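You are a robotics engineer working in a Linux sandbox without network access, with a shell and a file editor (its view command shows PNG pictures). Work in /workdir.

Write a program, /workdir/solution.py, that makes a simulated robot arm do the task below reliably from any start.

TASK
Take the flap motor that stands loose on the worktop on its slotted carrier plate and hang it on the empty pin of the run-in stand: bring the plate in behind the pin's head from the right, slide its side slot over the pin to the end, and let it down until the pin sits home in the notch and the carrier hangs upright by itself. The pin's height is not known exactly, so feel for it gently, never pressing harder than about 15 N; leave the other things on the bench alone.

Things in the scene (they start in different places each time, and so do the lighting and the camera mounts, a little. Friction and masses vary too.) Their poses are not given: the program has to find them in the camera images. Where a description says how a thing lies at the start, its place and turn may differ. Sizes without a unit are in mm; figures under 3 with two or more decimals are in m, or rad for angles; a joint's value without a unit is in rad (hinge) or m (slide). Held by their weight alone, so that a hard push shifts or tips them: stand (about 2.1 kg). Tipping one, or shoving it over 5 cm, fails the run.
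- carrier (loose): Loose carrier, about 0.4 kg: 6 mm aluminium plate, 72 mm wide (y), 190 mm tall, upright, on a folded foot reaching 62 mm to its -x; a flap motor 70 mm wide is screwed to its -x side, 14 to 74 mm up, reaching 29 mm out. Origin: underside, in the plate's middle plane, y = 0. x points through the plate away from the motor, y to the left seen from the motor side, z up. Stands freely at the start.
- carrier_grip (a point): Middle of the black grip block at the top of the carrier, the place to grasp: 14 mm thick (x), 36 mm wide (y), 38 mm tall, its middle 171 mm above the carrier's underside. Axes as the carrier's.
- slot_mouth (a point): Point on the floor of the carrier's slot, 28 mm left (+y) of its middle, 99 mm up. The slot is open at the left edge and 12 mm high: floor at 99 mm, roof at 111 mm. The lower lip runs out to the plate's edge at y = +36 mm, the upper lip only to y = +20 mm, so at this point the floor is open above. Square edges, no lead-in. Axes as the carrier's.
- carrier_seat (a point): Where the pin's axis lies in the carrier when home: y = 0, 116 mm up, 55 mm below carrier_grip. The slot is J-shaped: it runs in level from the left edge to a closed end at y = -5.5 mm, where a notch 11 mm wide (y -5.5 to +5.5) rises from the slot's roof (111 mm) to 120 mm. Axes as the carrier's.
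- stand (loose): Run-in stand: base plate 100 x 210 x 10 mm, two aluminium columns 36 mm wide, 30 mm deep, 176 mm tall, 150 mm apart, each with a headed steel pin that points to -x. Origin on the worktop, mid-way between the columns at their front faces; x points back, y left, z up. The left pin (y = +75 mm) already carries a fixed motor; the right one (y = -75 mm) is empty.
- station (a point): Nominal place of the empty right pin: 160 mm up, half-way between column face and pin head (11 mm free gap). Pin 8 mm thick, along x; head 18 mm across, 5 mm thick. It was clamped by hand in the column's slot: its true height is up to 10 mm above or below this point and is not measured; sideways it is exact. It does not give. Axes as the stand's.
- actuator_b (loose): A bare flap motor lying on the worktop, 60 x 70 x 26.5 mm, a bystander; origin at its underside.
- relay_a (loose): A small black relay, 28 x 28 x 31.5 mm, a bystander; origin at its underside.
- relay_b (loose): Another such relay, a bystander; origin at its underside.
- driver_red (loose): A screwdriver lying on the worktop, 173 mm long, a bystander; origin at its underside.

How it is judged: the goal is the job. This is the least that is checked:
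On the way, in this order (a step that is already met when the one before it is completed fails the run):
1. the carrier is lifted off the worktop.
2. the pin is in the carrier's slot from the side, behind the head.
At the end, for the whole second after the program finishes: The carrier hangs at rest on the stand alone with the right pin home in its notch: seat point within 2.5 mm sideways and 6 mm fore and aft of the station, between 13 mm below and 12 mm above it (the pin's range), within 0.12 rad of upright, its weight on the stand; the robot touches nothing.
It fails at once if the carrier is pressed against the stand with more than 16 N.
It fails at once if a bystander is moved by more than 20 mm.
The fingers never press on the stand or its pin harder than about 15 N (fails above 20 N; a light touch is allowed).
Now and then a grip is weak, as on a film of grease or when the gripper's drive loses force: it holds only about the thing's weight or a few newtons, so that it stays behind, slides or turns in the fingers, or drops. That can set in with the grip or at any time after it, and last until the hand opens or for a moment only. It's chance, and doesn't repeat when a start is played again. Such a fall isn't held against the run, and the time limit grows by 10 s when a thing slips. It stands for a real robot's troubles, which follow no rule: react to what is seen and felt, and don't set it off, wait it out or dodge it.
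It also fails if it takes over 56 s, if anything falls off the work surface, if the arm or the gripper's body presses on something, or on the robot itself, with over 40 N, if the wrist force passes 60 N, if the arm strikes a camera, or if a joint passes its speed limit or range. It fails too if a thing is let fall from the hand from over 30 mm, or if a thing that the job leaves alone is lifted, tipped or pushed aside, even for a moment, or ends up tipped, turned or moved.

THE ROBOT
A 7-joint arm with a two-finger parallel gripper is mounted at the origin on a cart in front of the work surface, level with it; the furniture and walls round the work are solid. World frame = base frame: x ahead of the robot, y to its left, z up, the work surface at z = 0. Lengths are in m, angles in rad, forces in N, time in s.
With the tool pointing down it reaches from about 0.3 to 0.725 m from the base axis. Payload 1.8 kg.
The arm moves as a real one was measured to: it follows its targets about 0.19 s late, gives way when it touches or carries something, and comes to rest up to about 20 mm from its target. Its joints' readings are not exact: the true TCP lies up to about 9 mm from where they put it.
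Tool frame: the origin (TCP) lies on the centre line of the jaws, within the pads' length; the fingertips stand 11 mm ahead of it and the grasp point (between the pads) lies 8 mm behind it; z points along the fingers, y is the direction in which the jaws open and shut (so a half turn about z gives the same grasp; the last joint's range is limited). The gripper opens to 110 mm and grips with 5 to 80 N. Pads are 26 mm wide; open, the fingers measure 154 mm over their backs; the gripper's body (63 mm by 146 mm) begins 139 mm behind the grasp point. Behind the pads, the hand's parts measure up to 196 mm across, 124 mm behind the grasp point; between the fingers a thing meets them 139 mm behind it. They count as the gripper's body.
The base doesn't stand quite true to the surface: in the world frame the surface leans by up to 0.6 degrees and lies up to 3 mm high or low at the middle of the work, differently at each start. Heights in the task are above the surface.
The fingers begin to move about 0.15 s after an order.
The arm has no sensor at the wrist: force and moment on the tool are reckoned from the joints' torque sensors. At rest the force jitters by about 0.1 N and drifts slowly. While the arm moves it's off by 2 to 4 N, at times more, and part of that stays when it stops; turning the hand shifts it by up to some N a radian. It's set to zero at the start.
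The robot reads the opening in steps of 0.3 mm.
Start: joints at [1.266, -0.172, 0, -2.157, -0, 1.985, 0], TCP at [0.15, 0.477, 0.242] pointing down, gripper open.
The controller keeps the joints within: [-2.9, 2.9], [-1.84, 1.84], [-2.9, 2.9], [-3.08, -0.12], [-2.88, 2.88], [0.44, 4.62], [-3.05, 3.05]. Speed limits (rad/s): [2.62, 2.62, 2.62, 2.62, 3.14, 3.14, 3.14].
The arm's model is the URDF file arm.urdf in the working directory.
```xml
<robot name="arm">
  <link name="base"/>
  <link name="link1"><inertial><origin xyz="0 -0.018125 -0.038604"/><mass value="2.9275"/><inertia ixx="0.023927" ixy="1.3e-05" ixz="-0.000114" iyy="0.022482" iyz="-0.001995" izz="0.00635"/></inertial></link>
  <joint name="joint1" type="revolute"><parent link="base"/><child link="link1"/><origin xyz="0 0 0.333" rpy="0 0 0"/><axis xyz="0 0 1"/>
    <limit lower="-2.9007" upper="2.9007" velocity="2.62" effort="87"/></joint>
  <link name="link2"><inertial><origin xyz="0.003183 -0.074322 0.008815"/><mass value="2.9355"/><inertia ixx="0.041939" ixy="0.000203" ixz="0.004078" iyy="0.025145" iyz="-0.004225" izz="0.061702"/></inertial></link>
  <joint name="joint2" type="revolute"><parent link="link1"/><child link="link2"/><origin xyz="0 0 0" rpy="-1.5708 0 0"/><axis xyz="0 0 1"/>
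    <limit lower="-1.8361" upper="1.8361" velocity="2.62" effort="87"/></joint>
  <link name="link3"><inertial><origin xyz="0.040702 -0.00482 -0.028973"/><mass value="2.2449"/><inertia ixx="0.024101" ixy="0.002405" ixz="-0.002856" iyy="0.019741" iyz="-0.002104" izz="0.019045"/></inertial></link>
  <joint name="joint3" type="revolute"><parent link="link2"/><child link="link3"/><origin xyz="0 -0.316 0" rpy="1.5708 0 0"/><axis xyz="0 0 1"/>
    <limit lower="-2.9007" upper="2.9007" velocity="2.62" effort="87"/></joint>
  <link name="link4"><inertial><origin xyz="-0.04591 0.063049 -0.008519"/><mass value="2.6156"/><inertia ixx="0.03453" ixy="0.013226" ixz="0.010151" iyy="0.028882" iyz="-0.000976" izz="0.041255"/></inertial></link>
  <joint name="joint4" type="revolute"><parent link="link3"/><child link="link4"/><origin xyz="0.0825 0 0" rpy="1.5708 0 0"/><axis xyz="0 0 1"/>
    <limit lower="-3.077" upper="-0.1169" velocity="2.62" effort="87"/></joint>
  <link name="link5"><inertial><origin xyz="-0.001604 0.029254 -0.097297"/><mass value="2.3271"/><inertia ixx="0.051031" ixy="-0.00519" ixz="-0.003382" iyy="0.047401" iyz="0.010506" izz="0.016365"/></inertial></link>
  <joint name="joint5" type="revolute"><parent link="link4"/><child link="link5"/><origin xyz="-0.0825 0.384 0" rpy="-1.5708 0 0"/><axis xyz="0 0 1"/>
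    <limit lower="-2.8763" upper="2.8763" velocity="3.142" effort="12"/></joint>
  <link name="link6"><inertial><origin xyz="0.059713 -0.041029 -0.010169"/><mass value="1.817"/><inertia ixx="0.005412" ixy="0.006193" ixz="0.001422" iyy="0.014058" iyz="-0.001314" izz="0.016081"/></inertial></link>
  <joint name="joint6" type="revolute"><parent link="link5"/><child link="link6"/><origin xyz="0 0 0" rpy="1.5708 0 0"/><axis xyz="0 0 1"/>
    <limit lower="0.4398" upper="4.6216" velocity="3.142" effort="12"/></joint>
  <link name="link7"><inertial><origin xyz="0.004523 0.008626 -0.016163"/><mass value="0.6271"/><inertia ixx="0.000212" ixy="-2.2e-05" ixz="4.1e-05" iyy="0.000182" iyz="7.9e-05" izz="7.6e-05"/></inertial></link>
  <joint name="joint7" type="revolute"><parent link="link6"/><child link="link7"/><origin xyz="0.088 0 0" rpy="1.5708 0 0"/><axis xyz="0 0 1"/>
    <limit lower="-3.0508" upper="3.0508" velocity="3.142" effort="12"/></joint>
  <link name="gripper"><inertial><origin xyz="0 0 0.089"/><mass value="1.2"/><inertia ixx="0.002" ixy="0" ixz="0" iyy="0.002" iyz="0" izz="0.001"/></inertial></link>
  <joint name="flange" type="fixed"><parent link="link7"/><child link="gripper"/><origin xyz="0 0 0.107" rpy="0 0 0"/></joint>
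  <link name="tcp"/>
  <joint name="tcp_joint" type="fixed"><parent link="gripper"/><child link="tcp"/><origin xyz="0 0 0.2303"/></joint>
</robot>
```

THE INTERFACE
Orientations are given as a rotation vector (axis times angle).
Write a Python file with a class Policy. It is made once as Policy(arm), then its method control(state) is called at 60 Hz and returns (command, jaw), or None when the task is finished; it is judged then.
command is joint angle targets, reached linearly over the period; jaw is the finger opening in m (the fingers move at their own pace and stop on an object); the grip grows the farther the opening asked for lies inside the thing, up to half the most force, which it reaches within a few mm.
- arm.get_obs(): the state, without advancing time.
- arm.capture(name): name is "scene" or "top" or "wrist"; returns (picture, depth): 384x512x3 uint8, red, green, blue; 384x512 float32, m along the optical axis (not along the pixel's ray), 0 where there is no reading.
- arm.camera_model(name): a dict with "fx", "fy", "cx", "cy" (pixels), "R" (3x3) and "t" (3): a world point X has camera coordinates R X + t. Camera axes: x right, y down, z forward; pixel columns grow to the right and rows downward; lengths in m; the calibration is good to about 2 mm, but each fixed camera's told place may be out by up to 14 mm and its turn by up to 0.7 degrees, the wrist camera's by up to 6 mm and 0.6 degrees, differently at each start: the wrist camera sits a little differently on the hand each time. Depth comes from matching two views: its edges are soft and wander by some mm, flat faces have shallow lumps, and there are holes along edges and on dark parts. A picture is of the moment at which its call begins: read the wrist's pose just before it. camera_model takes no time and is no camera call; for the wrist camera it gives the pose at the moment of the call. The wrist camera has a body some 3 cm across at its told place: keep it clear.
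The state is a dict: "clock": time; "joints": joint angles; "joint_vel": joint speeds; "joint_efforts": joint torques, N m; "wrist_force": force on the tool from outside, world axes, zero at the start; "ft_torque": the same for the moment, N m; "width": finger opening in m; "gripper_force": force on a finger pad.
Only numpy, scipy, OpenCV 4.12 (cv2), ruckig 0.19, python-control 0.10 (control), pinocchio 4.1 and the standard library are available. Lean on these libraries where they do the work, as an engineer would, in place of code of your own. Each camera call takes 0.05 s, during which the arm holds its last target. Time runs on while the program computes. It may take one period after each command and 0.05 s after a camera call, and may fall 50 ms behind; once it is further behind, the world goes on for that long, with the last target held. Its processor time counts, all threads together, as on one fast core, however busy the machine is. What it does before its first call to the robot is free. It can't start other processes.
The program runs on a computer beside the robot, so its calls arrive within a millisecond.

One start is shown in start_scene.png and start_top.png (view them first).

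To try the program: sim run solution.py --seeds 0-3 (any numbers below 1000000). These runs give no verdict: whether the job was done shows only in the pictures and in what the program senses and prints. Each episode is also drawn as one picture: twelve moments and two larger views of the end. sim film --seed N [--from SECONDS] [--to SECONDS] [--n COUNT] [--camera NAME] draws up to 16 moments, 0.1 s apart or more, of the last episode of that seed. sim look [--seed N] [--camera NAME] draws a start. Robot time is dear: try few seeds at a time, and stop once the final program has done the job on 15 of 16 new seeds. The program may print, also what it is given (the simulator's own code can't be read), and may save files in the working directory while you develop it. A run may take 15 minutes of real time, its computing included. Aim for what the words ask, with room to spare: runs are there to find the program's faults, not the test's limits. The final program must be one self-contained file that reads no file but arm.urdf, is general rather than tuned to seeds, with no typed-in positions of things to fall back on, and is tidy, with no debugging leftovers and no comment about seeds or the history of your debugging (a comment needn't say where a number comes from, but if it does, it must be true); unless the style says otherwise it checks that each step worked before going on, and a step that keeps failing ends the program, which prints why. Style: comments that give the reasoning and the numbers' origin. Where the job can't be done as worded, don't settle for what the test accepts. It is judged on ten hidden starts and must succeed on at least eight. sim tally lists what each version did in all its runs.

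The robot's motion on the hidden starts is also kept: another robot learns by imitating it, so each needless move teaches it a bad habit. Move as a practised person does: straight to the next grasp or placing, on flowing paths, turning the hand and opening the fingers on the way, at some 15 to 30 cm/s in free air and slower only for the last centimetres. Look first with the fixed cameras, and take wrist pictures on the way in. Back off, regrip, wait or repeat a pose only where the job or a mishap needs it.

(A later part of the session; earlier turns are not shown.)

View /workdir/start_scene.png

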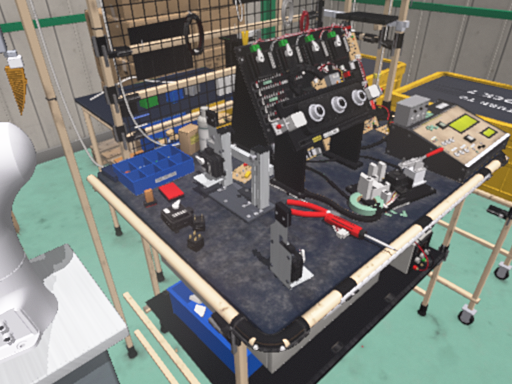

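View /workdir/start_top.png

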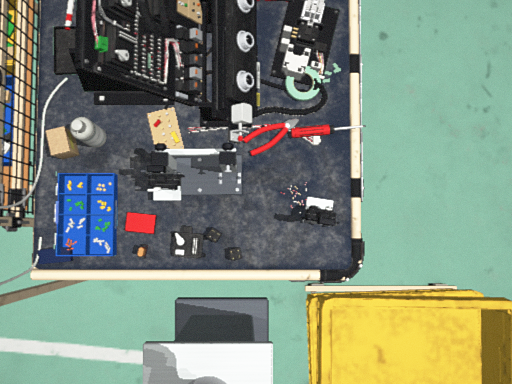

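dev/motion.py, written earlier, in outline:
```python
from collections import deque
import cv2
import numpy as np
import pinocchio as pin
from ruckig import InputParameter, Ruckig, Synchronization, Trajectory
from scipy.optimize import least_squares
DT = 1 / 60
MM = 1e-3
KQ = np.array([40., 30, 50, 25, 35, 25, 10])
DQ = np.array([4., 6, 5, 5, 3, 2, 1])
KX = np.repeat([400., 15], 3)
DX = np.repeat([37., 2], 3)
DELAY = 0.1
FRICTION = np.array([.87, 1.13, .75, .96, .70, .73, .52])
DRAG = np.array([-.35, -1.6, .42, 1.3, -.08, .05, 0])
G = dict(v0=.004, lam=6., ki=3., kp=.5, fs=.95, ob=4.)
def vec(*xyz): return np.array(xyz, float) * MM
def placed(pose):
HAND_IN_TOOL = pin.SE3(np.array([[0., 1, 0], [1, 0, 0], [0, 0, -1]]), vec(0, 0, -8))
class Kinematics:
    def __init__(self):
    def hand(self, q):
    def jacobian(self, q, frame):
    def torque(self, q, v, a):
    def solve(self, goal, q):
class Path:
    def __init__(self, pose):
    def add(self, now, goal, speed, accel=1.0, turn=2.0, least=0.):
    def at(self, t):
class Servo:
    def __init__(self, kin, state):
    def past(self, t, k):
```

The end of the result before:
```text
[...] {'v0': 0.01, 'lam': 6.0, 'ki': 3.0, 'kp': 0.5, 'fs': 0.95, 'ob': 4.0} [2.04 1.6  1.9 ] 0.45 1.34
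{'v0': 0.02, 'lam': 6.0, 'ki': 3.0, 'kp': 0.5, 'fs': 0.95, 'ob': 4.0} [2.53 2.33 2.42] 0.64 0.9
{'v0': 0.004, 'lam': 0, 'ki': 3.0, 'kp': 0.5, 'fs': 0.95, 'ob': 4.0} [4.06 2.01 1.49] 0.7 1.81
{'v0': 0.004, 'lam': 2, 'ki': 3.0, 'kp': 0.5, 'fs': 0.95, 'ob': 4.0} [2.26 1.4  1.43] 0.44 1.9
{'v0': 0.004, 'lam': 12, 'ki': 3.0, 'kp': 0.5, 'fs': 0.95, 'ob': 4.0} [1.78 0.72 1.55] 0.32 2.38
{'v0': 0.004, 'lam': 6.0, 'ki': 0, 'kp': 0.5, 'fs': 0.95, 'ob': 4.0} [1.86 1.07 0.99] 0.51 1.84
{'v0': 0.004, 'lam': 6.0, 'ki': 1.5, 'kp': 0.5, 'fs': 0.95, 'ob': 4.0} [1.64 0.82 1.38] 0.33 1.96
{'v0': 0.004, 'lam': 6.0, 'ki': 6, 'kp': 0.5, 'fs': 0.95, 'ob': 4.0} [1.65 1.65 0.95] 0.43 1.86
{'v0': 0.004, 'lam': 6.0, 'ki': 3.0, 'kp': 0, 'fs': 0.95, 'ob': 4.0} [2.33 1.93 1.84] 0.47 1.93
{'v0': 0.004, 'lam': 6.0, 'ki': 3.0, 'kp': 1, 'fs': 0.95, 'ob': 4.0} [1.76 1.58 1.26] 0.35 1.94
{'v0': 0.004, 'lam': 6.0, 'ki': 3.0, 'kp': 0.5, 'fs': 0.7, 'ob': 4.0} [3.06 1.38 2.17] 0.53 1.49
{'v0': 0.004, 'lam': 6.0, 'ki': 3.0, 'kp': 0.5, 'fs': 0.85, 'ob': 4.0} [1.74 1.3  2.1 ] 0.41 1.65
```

```bash
cd /workdir; cat > dev/vis.py <<'E'
from motion import *
class Trouble(Exception): pass

class View:
    """A picture with its depth and the camera's pose (camera -> world)."""
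    def __init__(self, picture, depth, model, pose):
        self.picture, self.depth, self.pose = picture, depth, pose
        self.grey = cv2.GaussianBlur(cv2.cvtColor(picture, cv2.COLOR_RGB2GRAY).astype(np.float32), (0, 0), 0.7)
        self.f = np.array([model["fx"], model["fy"]]); self.c = np.array([model["cx"], model["cy"]])
    def pixels(self, points, frame):
        into = self.pose.actInv(frame)
        p = points @ into.rotation.T + into.translation
        return p[..., :2] / p[..., 2:] * self.f + self.c
    def cloud(self, frame, step=1):
        v, u = np.mgrid[:self.depth.shape[0]:step, :self.depth.shape[1]:step].astype(np.float32)
        z = self.depth[::step, ::step]; z = np.where(z > 0, z, np.nan)
        out = frame.actInv(self.pose)
        return np.dstack([(u - self.c[0]) / self.f[0] * z, (v - self.c[1]) / self.f[1] * z, z]) @ out.rotation.T + out.translation

def told_pose(model):
    return pin.SE3(np.array(model["R"]), np.array(model["t"])).inverse()
def sample(image, uv, how=cv2.INTER_LINEAR):
    flat = uv.reshape(len(uv), -1, 2).astype(np.float32)
    return cv2.remap(image, flat, None, how, borderMode=cv2.BORDER_REPLICATE).reshape(uv.shape[:-1])
def within(points, low, high):
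    return ((points > low) & (points < high)).all(-1)

class Outline:
    def __init__(self, *edges):
        rows = []
        for a, b, bright, count in edges:
            a, b = vec(*a), vec(*b)
            rows += [(a + (b - a) * (i + .5) / count, (b - a) / np.linalg.norm(b - a) * MM, vec(*bright)) for i in range(count)]
        self.points, self.along, self.bright = map(np.array, zip(*rows))
    def project(self, view, frame):
        uv = view.pixels(self.points, frame)
        along = view.pixels(self.points + self.along, frame) - uv
        along /= np.linalg.norm(along, axis=1, keepdims=True)
        across = along[:, ::-1] * [1, -1]
        side = ((view.pixels(self.points + self.bright, frame) - uv) * across).sum(1, keepdims=True)
        return uv, along, across * np.sign(side)
    def contrast(self, view, frame, shifts, gap):
        uv, _, across = self.project(view, frame)
        uv = uv + shifts[:, None]
        bright, dark = sample(view.grey, uv + gap * across), sample(view.grey, uv - gap * across)
        return ((bright - dark) / (bright + dark + 20)).mean(1)
    def fit(self, view, place, start, spread, reaches):
        x = np.array(start, float); spread=np.array(spread)
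        for reach in reaches:
            uv, along, across = self.project(view, place(x))
            steps = np.arange(-reach - .5, reach + .75, .5)
            strips = uv[:, None, None] + steps[:, None, None] * across[:, None, None] + np.array([-1.5, 0, 1.5])[:, None] * along[:, None, None]
            profile = sample(view.grey, strips).mean(2)
            slope = profile[:, 2:] - profile[:, :-2]
            k = slope[:, 1:-1].argmax(1) + 1
            left, peak, right = (slope[np.arange(len(k)), k + i] for i in (-1, 0, 1))
            seen = (peak > 4) & (peak >= np.maximum(left, right)) & within(uv, 4, np.array(view.grey.shape[::-1]) - 5)
            offset = steps[k + 1] + .25 * (right - left) / np.maximum(2 * peak - left - right, 1e-3)
            found = uv + np.where(seen, offset, 0)[:, None] * across
            def misfit(x):
                return ((view.pixels(self.points, place(x)) - found) * across).sum(1) * seen
            x = least_squares(lambda x: np.r_[misfit(x), .5 * (x - start) / spread], x, x_scale=spread, loss="soft_l1", f_scale=.4, max_nfev=8).x
        self.dbg=found[seen],misfit(x)[seen]
        return x, np.mean(seen & (abs(misfit(x)) < 1))

def grid(half, step):
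    r = np.arange(-half, half + step / 2, step)
    return np.dstack(np.meshgrid(r, r)).reshape(-1, 2)
def upright(x, y, z, yaw): return placed([x, y, z, 0, 0, yaw])

FOOT = Outline(((-62, -34, 3), (-62, 34, 3), (1, 0, 0), 12), ((-60, 35, 3), (-44, 35, 3), (0, -1, 0), 4), ((-60, -35, 3), (-44, -35, 3), (0, 1, 0), 4))
CROSSBAR = [((29.5, -50, 125), (29.5, 50, 125), (1, 0, 0), 14), ((44.5, -50, 125), (44.5, 50, 125), (-1, 0, 0), 14)]
BAR = Outline(*CROSSBAR)
CAP = Outline(((.3, -91, 176), (.3, -59, 176), (-1, 0, 0), 12), ((29.7, -91, 176), (29.7, -59, 176), (1, 0, 0), 8), ((2, -57, 176), (28, -57, 176), (0, 1, 0), 8), ((2, -93, 176), (28, -93, 176), (0, -1, 0), 8), *CROSSBAR)
WORLD = pin.SE3.Identity()

def calibrate(view, width):
    """view.pose is camera -> hand"""
    edges = []
    for s in (-1, 1):
        x = s * width / 2 / MM
        edges += [((x, -11, -19), (x, 11, -19), (-s, 0, 0), 10), ((x, -13, -15), (x, -13, 50), (0, -1, 0), 12),
                  ((x + s * 1, 13, -19+3.3), (x + s * 15, 13, -19+49), (s, 0, 0), 10)]
    tips = Outline(*edges)
    shifts = grid(16, 1.)
    shift = shifts[tips.contrast(view, WORLD, shifts, 2).argmax()]
    start = np.r_[view.pose.rotation @ np.r_[shift / view.f * .225, 0], 0, 0, 0]
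    x, share = tips.fit(view, placed, start, [.004] * 3 + [.006] * 3, (5, 2))
    return x, share, tips

def worktop(points):
    p = points[within(points, [.33, -.35, -.04], [.68, .3, .04])]
    p = p[::max(1, len(p) // 2000)]
    A = np.c_[p[:, :2], np.ones(len(p))]; plane = np.array([0, 0, np.median(p[:, 2])])
    for band in (.008, .004, .003):
        near = abs(A @ plane - p[:, 2]) < band
        plane = np.linalg.lstsq(A[near], p[near, 2], rcond=None)[0]
    return plane

CELL = .004
LOW, HIGH = np.array([.28, -.38]), np.array([.76, .38])
def height_map(view):
    points = view.cloud(WORLD)
    plane = worktop(points[::2, ::2])
    p = points[within(points[..., :2], LOW, HIGH)]
    heights = np.zeros(np.ceil((HIGH - LOW) / CELL).astype(int), np.float32)
    np.maximum.at(heights, tuple(((p[:, :2] - LOW) / CELL).astype(int).T), (p[:, 2] - p[:, :2] @ plane[:2] - plane[2]).astype(np.float32))
    return heights, plane

STAND_BLOCKS = [(-10, 44, -93, -57, 170), (-10, 44, 57, 93, 170), (30, 44, -57, 57, 110), (-42, -10, 40, 110, 115), (-14, 0, 57, 93, 215)]
def survey_stand(view, heights, plane):
    cells = np.dstack(np.mgrid[-20:21, -34:35]) * CELL
    best = (-1,)
    for yaw in np.arange(-.5, .51, .1):
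        local = cells @ pin.rpy.rpyToMatrix(0, 0, yaw)[:2, :2] / MM
        template = np.zeros(cells.shape[:2], np.float32)
        for x0, x1, y0, y1, top in STAND_BLOCKS:
            template[within(local, [x0, y0], [x1, y1])] = top * MM
        _, score, _, (j, i) = cv2.minMaxLoc(cv2.matchTemplate(heights, cv2.GaussianBlur(template, (0, 0), 1), cv2.TM_CCOEFF_NORMED))
        best = max(best, (score, *(LOW + CELL * np.array([i + 20.5, j + 34.5])), yaw))
    score, x, y, yaw = best
    z = plane @ [x, y, 1]
    (x, y, yaw), share = BAR.fit(view, lambda p: upright(p[0], p[1], z, p[2]), [x, y, yaw], [.01, .002, .1], (5, 2))
    return np.array([x, y, z, 0, 0, yaw]), score, share

def turn_of_foot(view, x, y, z, yaws, slack, gap):
    shifts = grid(slack, slack / 3)
    scores = np.array([FOOT.contrast(view, upright(x, y, z, yaw), shifts, gap).max() for yaw in yaws])
    (_, _, yaw), share = FOOT.fit(view, lambda p: upright(p[0], p[1], z, p[2]), [x, y, yaws[scores.argmax()]], [.01, .01, .2], (slack + 2, 2))
    return yaw, scores.max(), share

def survey_carrier(view, heights, plane, stand):
    cells = np.dstack(np.mgrid[:heights.shape[0], :heights.shape[1]]) * CELL + LOW + CELL / 2
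    local = (cells - stand[:2]) @ placed(stand).rotation[:2, :2]
    raised = (heights > .045) & ~within(local, [-.06, -.105], [.065, .13])
    count, labels = cv2.connectedComponents(cv2.dilate(raised.astype(np.uint8), np.ones((3, 3))))
    found = []
    for k in range(1, count):
        blob = (labels == k) & raised
        top = heights[blob].max()
        if not (.14 < top < .21 and 40 < blob.sum() < 450): continue
        x, y = cells[blob & (heights > top - .035)].mean(0)
        z = plane @ [x, y, 1]
        yaw, score, share = turn_of_foot(view, x, y, z, np.arange(-np.pi, np.pi, .13), 3, 2.5)
        found.append((score, share, x, y, z, 0, 0, yaw))
    return sorted(found)[::-1]

def locate_carrier(view, guess):
    points = view.cloud(WORLD, 2)
    plane = worktop(points)
    z = plane @ [*guess[:2], 1]
    top = points[within(points, [*(guess[:2] - .05), z + .18], [*(guess[:2] + .05), z + .2])]
    x, y = np.percentile(top[:, :2], [3, 97], axis=0).mean(0)
    yaw, score, share = turn_of_foot(view, x, y, z, guess[5] + np.arange(-.3, .31, .1), 4, 2.5)
    return np.array([x, y, np.median(top[:,2])-.19, 0, 0, yaw]), z, score, share, len(top)

def locate_stand(view, guess):
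    frame = placed(guess)
    points = view.cloud(frame)
    cells = np.dstack([*np.mgrid[-40:70, -130:-20], np.full((110, 110), 176)]) * MM
    rise = sample(points[..., 2].astype(np.float32), view.pixels(cells, frame), cv2.INTER_NEAREST) - .176
    kernel = np.full((36, 48), -1, np.float32); kernel[6:, 6:42] = 1
    level = (abs(rise) < .008).astype(np.float32)
    _, score, _, (j, i) = cv2.minMaxLoc(cv2.matchTemplate(level, kernel, cv2.TM_CCORR))
    shift = np.r_[vec(i - 34.5, j - 31.5), np.nanmedian(rise[i + 10:i + 32, j + 10:j + 38])]
    x, y, z = frame.act(shift)
    (x, y, yaw), share = CAP.fit(view, lambda p: upright(p[0], p[1], z, p[2]), [x, y, guess[5]], [.003, .003, .02], (5, 2))
    return np.array([x, y, z, 0, 0, yaw]), score / (30 * 36), share, frame.act(shift)
E
cat > dev/tv.py <<'E'
import sys,pickle,time;sys.path.insert(0,'dev')
from vis import *
np.set_printoptions(precision=4,suppress=True,linewidth=170)
kin=Kinematics();ims=[];tops=[]
def draw(v,pts,s=3,im=None):
    if im is None: im=cv2.resize(v.picture[...,::-1],None,fx=s,fy=s,interpolation=cv2.INTER_CUBIC)
    for u in pts: cv2.circle(im,tuple(((u+.5)*s*4).astype(int)),6,(0,0,255),-1,shift=2)
    return im
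X=[];RS=[]
for s in range(18):
    d=pickle.load(open(f'data/s{s}.pkl','rb'));p,z,m=d['wrist'];t0=time.process_time()
    v=View(p,z,m,kin.hand(d['st']['joints']).actInv(told_pose(m)))
    x,sh,o=calibrate(v,d['st']['width']);X.append(x);t1=time.process_time()
    if s==0:cal=placed(x).actInv(v.pose);cv2.imwrite('pics/c.png',draw(v,v.pixels(o.points,placed(x))))
    if len(o.dbg[1])==64:RS.append(o.dbg[1])
    p,z,m=d['top'];v=View(p,z,m,told_pose(m));H,pl=height_map(v);S,sc,shr=survey_stand(v,H,pl);C=survey_carrier(v,H,pl,S)
    print(s,(x*1e3).round(1),round(sh,2),'|',S[[0,1,2,5]],round(sc,2),round(shr,2),'|',len(C),np.array(C[0])[[0,1,2,3,7]],np.round([t1-t0,time.process_time()-t1],3),np.linalg.norm(placed(S).act(vec(0,-75,0))[:2]-C[0][2:4]).round(3))
    tops.append(draw(v,np.r_[v.pixels(CAP.points,placed(S)),v.pixels(FOOT.points,placed(C[0][2:]))],2)[260:540,240:720])
    if s==0:S0,C0=S,np.array(C[0][2:])
print(np.mean(X,0)*1e3,np.std(X,0)*1e3,np.mean(RS,0).round(1))
cv2.imwrite('pics/a.png',np.vstack([np.hstack(tops[i:i+3]) for i in range(0,18,3)]))
log,pics=pickle.load(open('data/ex1.pkl','rb'));out=[]
for i,(p,z,m,st) in enumerate(pics):
    t0=time.process_time();v=View(p,z,m,kin.hand(st['joints'])*cal)
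    r=locate_carrier(v,C0) if i<2 else locate_stand(v,S0);print(r,time.process_time()-t0);o=FOOT if i<2 else CAP;print(o.dbg[1].round(1))
    out.append(draw(v,v.pixels(o.points,placed(r[0])),4)[:900,700:1500])
cv2.imwrite('pics/b.png',np.vstack([np.hstack(out[:2]),np.hstack(out[2:])]))
E
OMP_NUM_THREADS=1 python3 dev/tv.py
```

View /workdir/pics/a.png

View /workdir/pics/c.png

```text
0 [  1.1  -2.    1.9 -10.8  -3.6  -1.4] 0.61 | [0.5509 0.042  0.0005 0.0457] 0.84 1.0 | 2 [ 0.4485  1.      0.4377 -0.1881 -1.0741] [0.014 0.106] 0.194
1 [-3.9 -2.1  1.3 10.6  2.3  2.6] 0.73 | [ 0.5468  0.106  -0.0042  0.1329] 0.84 1.0 | 2 [ 0.4806  1.      0.4797 -0.2079 -1.6889] [0.01 0.04] 0.252
2 [ 1.3 -3.9 -0.6 11.7 -1.7 -5.2] 0.7 | [ 0.558   0.002   0.0151 -0.1297] 0.82 1.0 | 2 [ 0.5001  1.      0.5059 -0.1962  1.1635] [0.009 0.041] 0.131
3 [0.1 0.5 3.1 7.4 4.7 1.9] 0.73 | [ 0.5351 -0.014   0.0066  0.0256] 0.87 1.0 | 2 [ 0.4969  1.      0.4969 -0.2247 -2.9982] [0.009 0.04 ] 0.142
4 [ 0.2  1.6 -4.1  6.9  2.6  5.7] 0.75 | [ 0.5371  0.038  -0.0131 -0.0985] 0.83 1.0 | 2 [ 0.4724  1.      0.4604 -0.1218  2.3165] [0.01  0.039] 0.11
5 [ 1.7  4.9 -1.9 10.2 -0.2 -3.2] 0.75 | [ 0.5437  0.046  -0.0086 -0.114 ] 0.83 1.0 | 2 [ 0.425   1.      0.5072 -0.143   1.9436] [0.012 0.041] 0.118
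6 [ 1.8 -0.3  4.7  4.2  3.4  2.7] 0.69 | [ 0.5299 -0.01    0.005   0.1124] 0.89 1.0 | 2 [ 0.4409  1.      0.4617 -0.1865 -0.0368] [0.009 0.039] 0.128
7 [-1.2 -0.2  1.8  5.2 -0.3  5. ] 0.75 | [ 0.5615  0.086   0.0064 -0.0726] 0.87 1.0 | 2 [ 0.4765  1.      0.5186 -0.2754 -2.7903] [0.009 0.046] 0.289
8 [-1.6 -1.1  1.6  7.  -4.4 -5.2] 0.78 | [0.5467 0.09   0.0083 0.0848] 0.86 1.0 | 2 [ 0.4652  1.      0.5134 -0.1386 -2.4873] [0.009 0.041] 0.159
9 [ 2.7  0.9  1.7 15.7 -1.9 -0.8] 0.69 | [0.5877 0.046  0.0096 0.0815] 0.68 1.0 | 2 [ 0.5303  1.      0.5458 -0.1904  1.2263] [0.011 0.045] 0.169
10 [-3.9 -2.9 -2.8 10.5  4.4  5. ] 0.73 | [ 0.5172 -0.038   0.0053 -0.0426] 0.88 1.0 | 2 [ 0.4996  1.      0.4824 -0.2635  2.5905] [0.01  0.044] 0.154
11 [ 2.4 -4.  -2.1 10.7 -8.6  1. ] 0.7 | [ 0.516   0.026  -0.0034 -0.1376] 0.89 1.0 | 2 [ 0.5022  1.      0.4797 -0.1877  0.8478] [0.009 0.043] 0.142
12 [-0.6  2.   4.2  6.1  4.4  0.2] 0.73 | [ 0.5495  0.022   0.0002 -0.0788] 0.81 1.0 | 2 [ 0.4404  1.      0.4764 -0.2588  0.3844] [0.01 0.04] 0.217
13 [ 3.6  0.4  2.8 17.1 -2.  -2.8] 0.67 | [ 0.5615  0.086   0.0047 -0.0954] 0.85 1.0 | 2 [ 0.4881  1.      0.4054 -0.2172  2.6743] [0.01 0.04] 0.273
14 [ 1.3 -2.   1.2 11.1  3.3  1.1] 0.67 | [0.5663 0.062  0.0068 0.1211] 0.74 1.0 | 2 [ 0.4794  1.      0.5311 -0.1844 -0.3934] [0.009 0.041] 0.178
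15 [-5.5  0.5  4.1  1.7  4.2  0.3] 0.72 | [0.5665 0.098  0.0022 0.0225] 0.86 1.0 | 2 [ 0.4475  1.      0.4583 -0.2117  1.5955] [0.009 0.042] 0.259
16 [-0.6 -3.1  3.5  5.8 -2.5 -1.7] 0.72 | [ 0.5383  0.018   0.0023 -0.0427] 0.85 1.0 | 2 [ 0.4728  1.      0.4595 -0.2491 -2.6829] [0.009 0.041] 0.206
17 [-0.4  3.7  4.4  9.1 -1.3 -8.5] 0.75 | [0.5487 0.074  0.0004 0.1205] 0.81 1.0 | 2 [ 0.4516  1.      0.4752 -0.1834 -0.1776] [0.01  0.041] 0.201
[-0.0821 -0.4062  1.3896  7.7983  0.1446 -0.1719] [2.3913 2.4282 2.5738 5.8559 3.631  3.7396] nan
(array([ 0.435 , -0.1979,  0.0031,  0.    ,  0.    , -1.0799]), np.float64(0.0031745317359989007), np.float32(0.4389823), np.float64(0.8), 144) 0.0097291129999999
[-0.1 -0.1  0.1  0.1  0.1  0.   0.   0.   0.  -0.  -0.  -0.1 -0.8 -0.8 -0.8 -0.8 -1.4 -1.4 -1.4 -1.3]
(array([ 0.4307, -0.1901,  0.0031,  0.    ,  0.    , -1.1103]), np.float64(0.003169065009649025), np.float32(0.22128637), np.float64(0.4), 243) 0.010095872999999811
[-0.1  0.1  0.1 -0.1  0.  -0.1  0.  -0. ]
(array([0.5513, 0.0372, 0.0036, 0.    , 0.    , 0.0174]), 0.9240739610460069, np.float64(0.625), array([0.5496, 0.0374, 0.0036])) 0.013121254999999943
[-1.4  0.4  0.2 -1.4 -1.3 -1.  -0.3 -0.2 -0.3 -0.2 -0.1 -1.  -0.8 -0.5 -0.5  0.1 -0.1 -0.1 -0.6 -0.6 -0.3 -1.4 -0.7 -0.2  0.  -0.2 -0.2 -0.3 -0.4 -0.3 -0.4 -0.2 -0.3
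 -0.5 -0.5 -0.5 -0.4 -0.4  0.   0.1  0.1 -0.  -0.4 -0.4 -0.4]
(array([0.5505, 0.0381, 0.0038, 0.    , 0.    , 0.0246]), 0.9509258128978588, np.float64(0.75), array([0.5496, 0.0374, 0.0038])) 0.013678494999999957
[ 0.1 -0.7  0.9  0.3 -0.1 -1.3 -1.3 -1.3 -0.6 -0.3 -0.2  0.  -1.  -0.9 -0.1 -0.4 -0.2 -0.   0.1  0.2 -0.4 -0.4 -0.4 -0.4 -0.3 -0.2 -0.5  0.1 -1.4 -1.3 -1.2 -1.1 -1.1
 -0.7 -0.8 -0.5 -0.4 -0.7 -0.5 -0.2 -0.5 -0.5 -0.2 -0.4 -0.4 -0.1  0.1 -0.4 -0.  -0.2 -0.4 -0.2 -0.5 -0.5 -0.5 -0.9 -0.5]
numpy/_core/fromnumeric.py:3860: RuntimeWarning: Mean of empty slice.
  return _methods._mean(a, axis=axis, dtype=dtype,
numpy/_core/_methods.py:144: RuntimeWarning: invalid value encountered in scalar divide
  ret = ret.dtype.type(ret / rcount)
```

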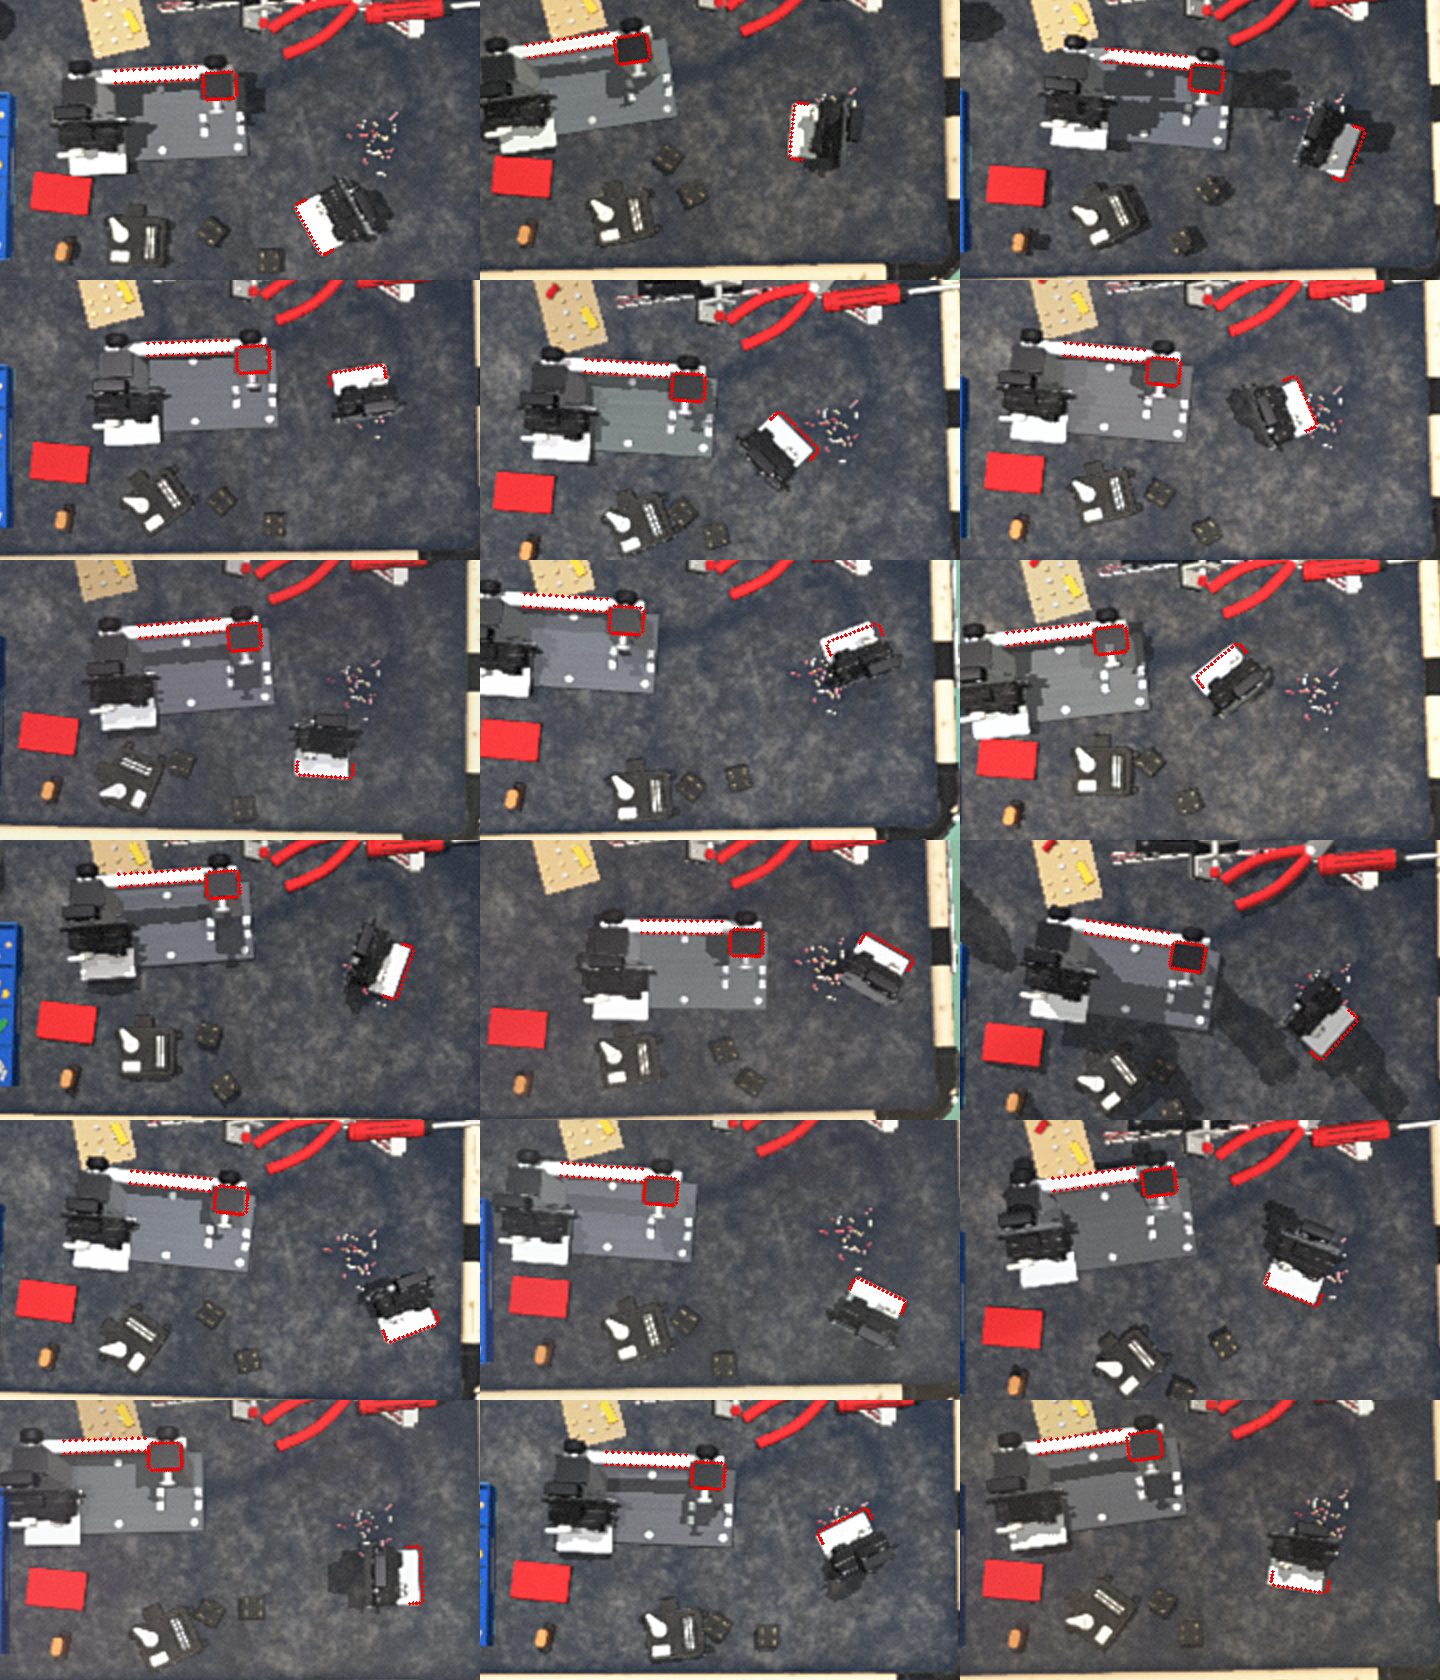

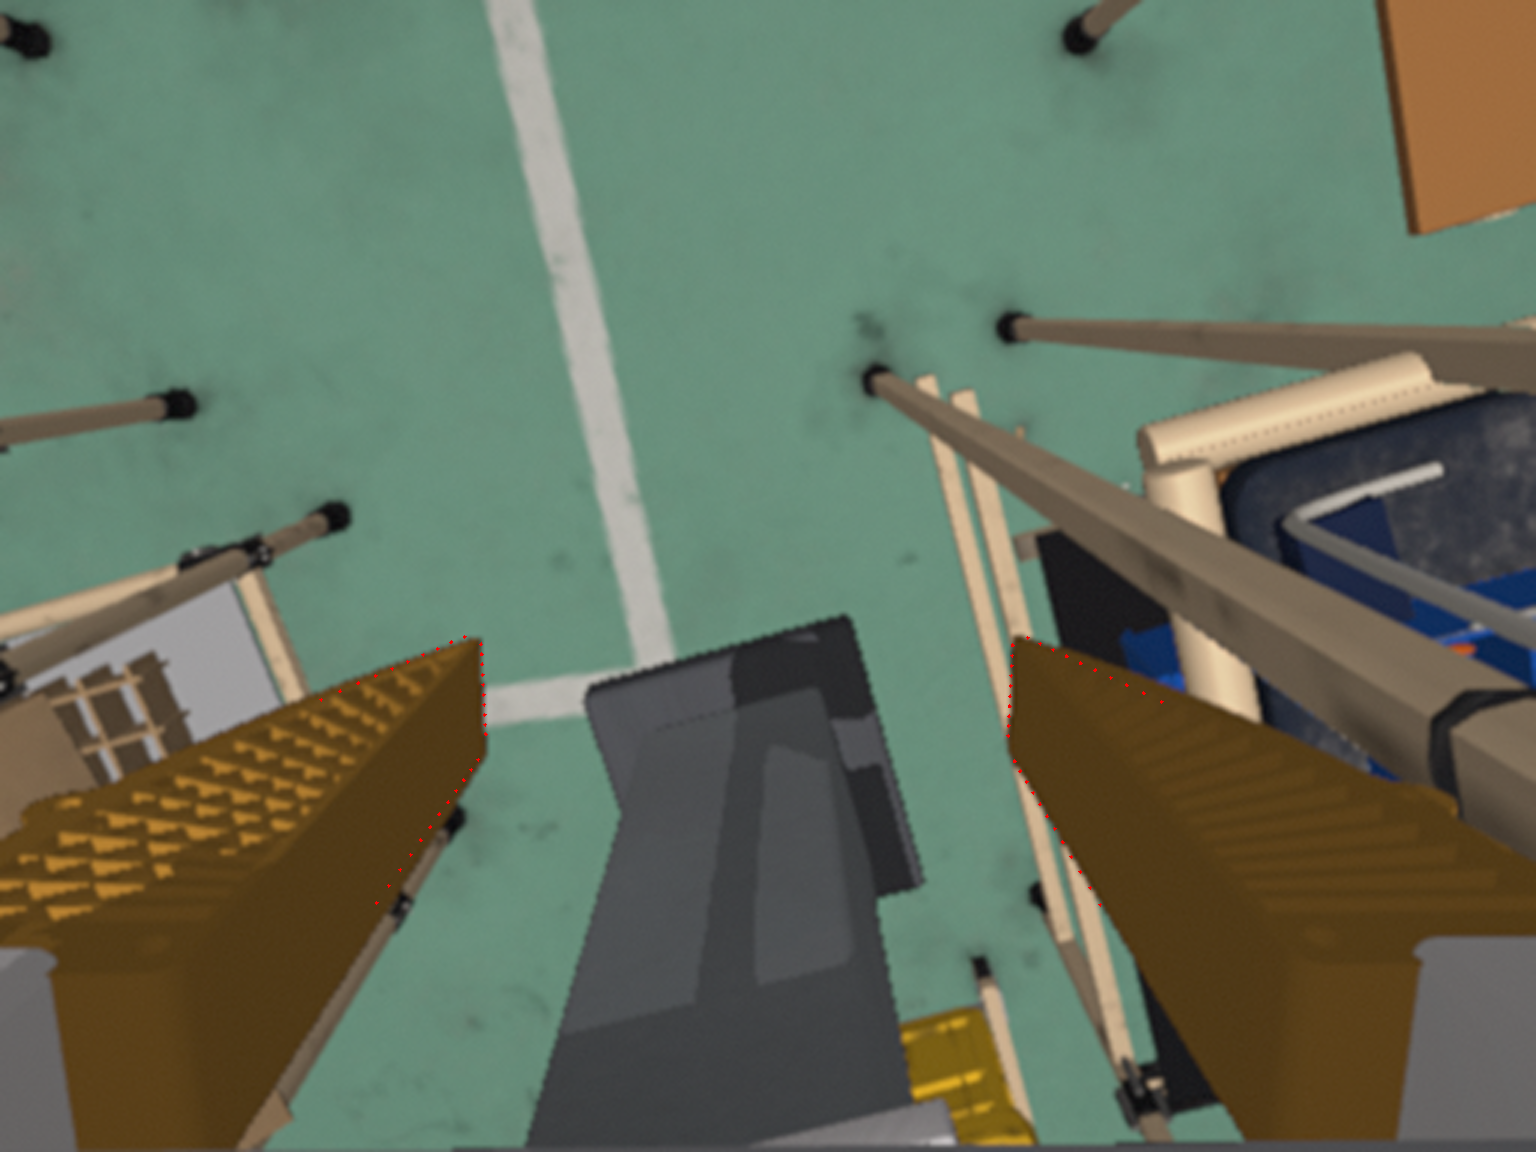

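```bash
cd /workdir; cat > dev/tf.py <<'E'
import sys,pickle,time;sys.path.insert(0,'dev')
from vis import *
np.set_printoptions(precision=2,suppress=True,linewidth=170)
kin=Kinematics();V=[]
for s in range(18):
    d=pickle.load(open(f'data/s{s}.pkl','rb'));p,z,m=d['wrist']
    v=View(p,z,m,kin.hand(d['st']['joints']).actInv(told_pose(m)));V.append((v,d['st']['width']))
def out(w,g):
    e=[]
    for s in (-1,1):
        x=s*w/2/MM
        e+=[((x,-10,-19),(x,10,-19),(-s,0,0),10),((x,-g[0],-17),(x,-g[0]-g[3],11),(0,-1,0),8),((x+s*(g[1]+.1*g[2]),g[0],-16),(x+s*(g[1]+g[2]),g[0]+g[3],11),(s,0,0),8)]
    return Outline(*e)
pl=lambda p:placed([*p[:3],0,0,p[3]])
g=np.array([13,.5,8,0.])
for it in range(4):
    F=[];X=[]
    for v,w in V:
        o=out(w,g);sh=grid(16,1.);sh=sh[o.contrast(v,WORLD,sh,1.5).argmax()]
        x,share=o.fit(v,pl,np.r_[v.pose.rotation@np.r_[sh/v.f*.225,0],0],[.004]*3+[.01],(3,1.5));X.append(np.r_[x*1e3,share])
        uv,al,ac=o.project(v,pl(x));f=o.dbg[0];idx=np.linalg.norm(f[:,None]-uv,axis=2).argmin(1);F.append((f,idx,ac[idx]))
    X=np.array(X)
    def res(p):
        return np.concatenate([((v.pixels(out(w,p[:4]).points[i],pl(p[4+4*k:8+4*k]*1e-3))-f)*a).sum(1) for k,((v,w),(f,i,a)) in enumerate(zip(V,F))]+[p[4:]*.02])
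    r=least_squares(res,np.r_[g,X[:,:4].ravel()],loss='soft_l1',f_scale=.3,max_nfev=6);g=r.x[:4];print(g,X.mean(0),X.std(0),r.fun.std())
print(X)
E
OMP_NUM_THREADS=1 python3 dev/tf.py
```

```text
[12.37  2.99 15.28 -0.13] [-0.05 -0.48  0.9   0.06  0.73] [2.49 2.43 2.19 5.79 0.06] 0.31400862987810974
[12.9   2.01 15.75 -0.02] [-0.02 -0.99  1.19 -4.55  0.85] [2.49 2.52 2.43 5.45 0.06] 0.23897399414796985
[13.32 -0.47 16.13 -0.03] [-0.07 -0.9   1.6  -0.53  0.89] [2.44 2.5  2.56 4.87 0.03] 0.20945570940234717
[13.27 -0.52 16.68 -0.03] [-0.07 -0.53  1.64 -0.12  0.9 ] [2.44 2.48 2.55 4.86 0.02] 0.2159989363954327
[[ 1.34 -3.    2.08  6.37  0.87]
 [-4.03 -2.22  1.5   4.03  0.92]
 [ 1.39 -3.87 -0.37 -6.16  0.88]
 [ 0.01  0.38  3.38  2.27  0.9 ]
 [ 0.13  1.53 -3.79  6.89  0.9 ]
 [ 1.69  4.77 -1.54 -3.89  0.9 ]
 [ 1.72 -0.31  4.78  4.1   0.88]
 [-1.26 -0.39  2.05  5.67  0.92]
 [-1.42 -1.22  1.84 -7.38  0.92]
 [ 2.75  0.75  2.    0.76  0.88]
 [-4.03 -2.92 -2.54  5.05  0.94]
 [ 2.76 -4.32 -1.7  -7.18  0.87]
 [-0.7   2.01  4.49 -0.27  0.9 ]
 [ 3.63  0.43  3.02 -2.65  0.87]
 [ 1.19 -2.08  1.51  1.51  0.88]
 [-5.58  0.36  4.33  0.22  0.94]
 [-0.52 -3.13  3.67 -3.79  0.92]
 [-0.4   3.67  4.74 -7.64  0.9 ]]
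```

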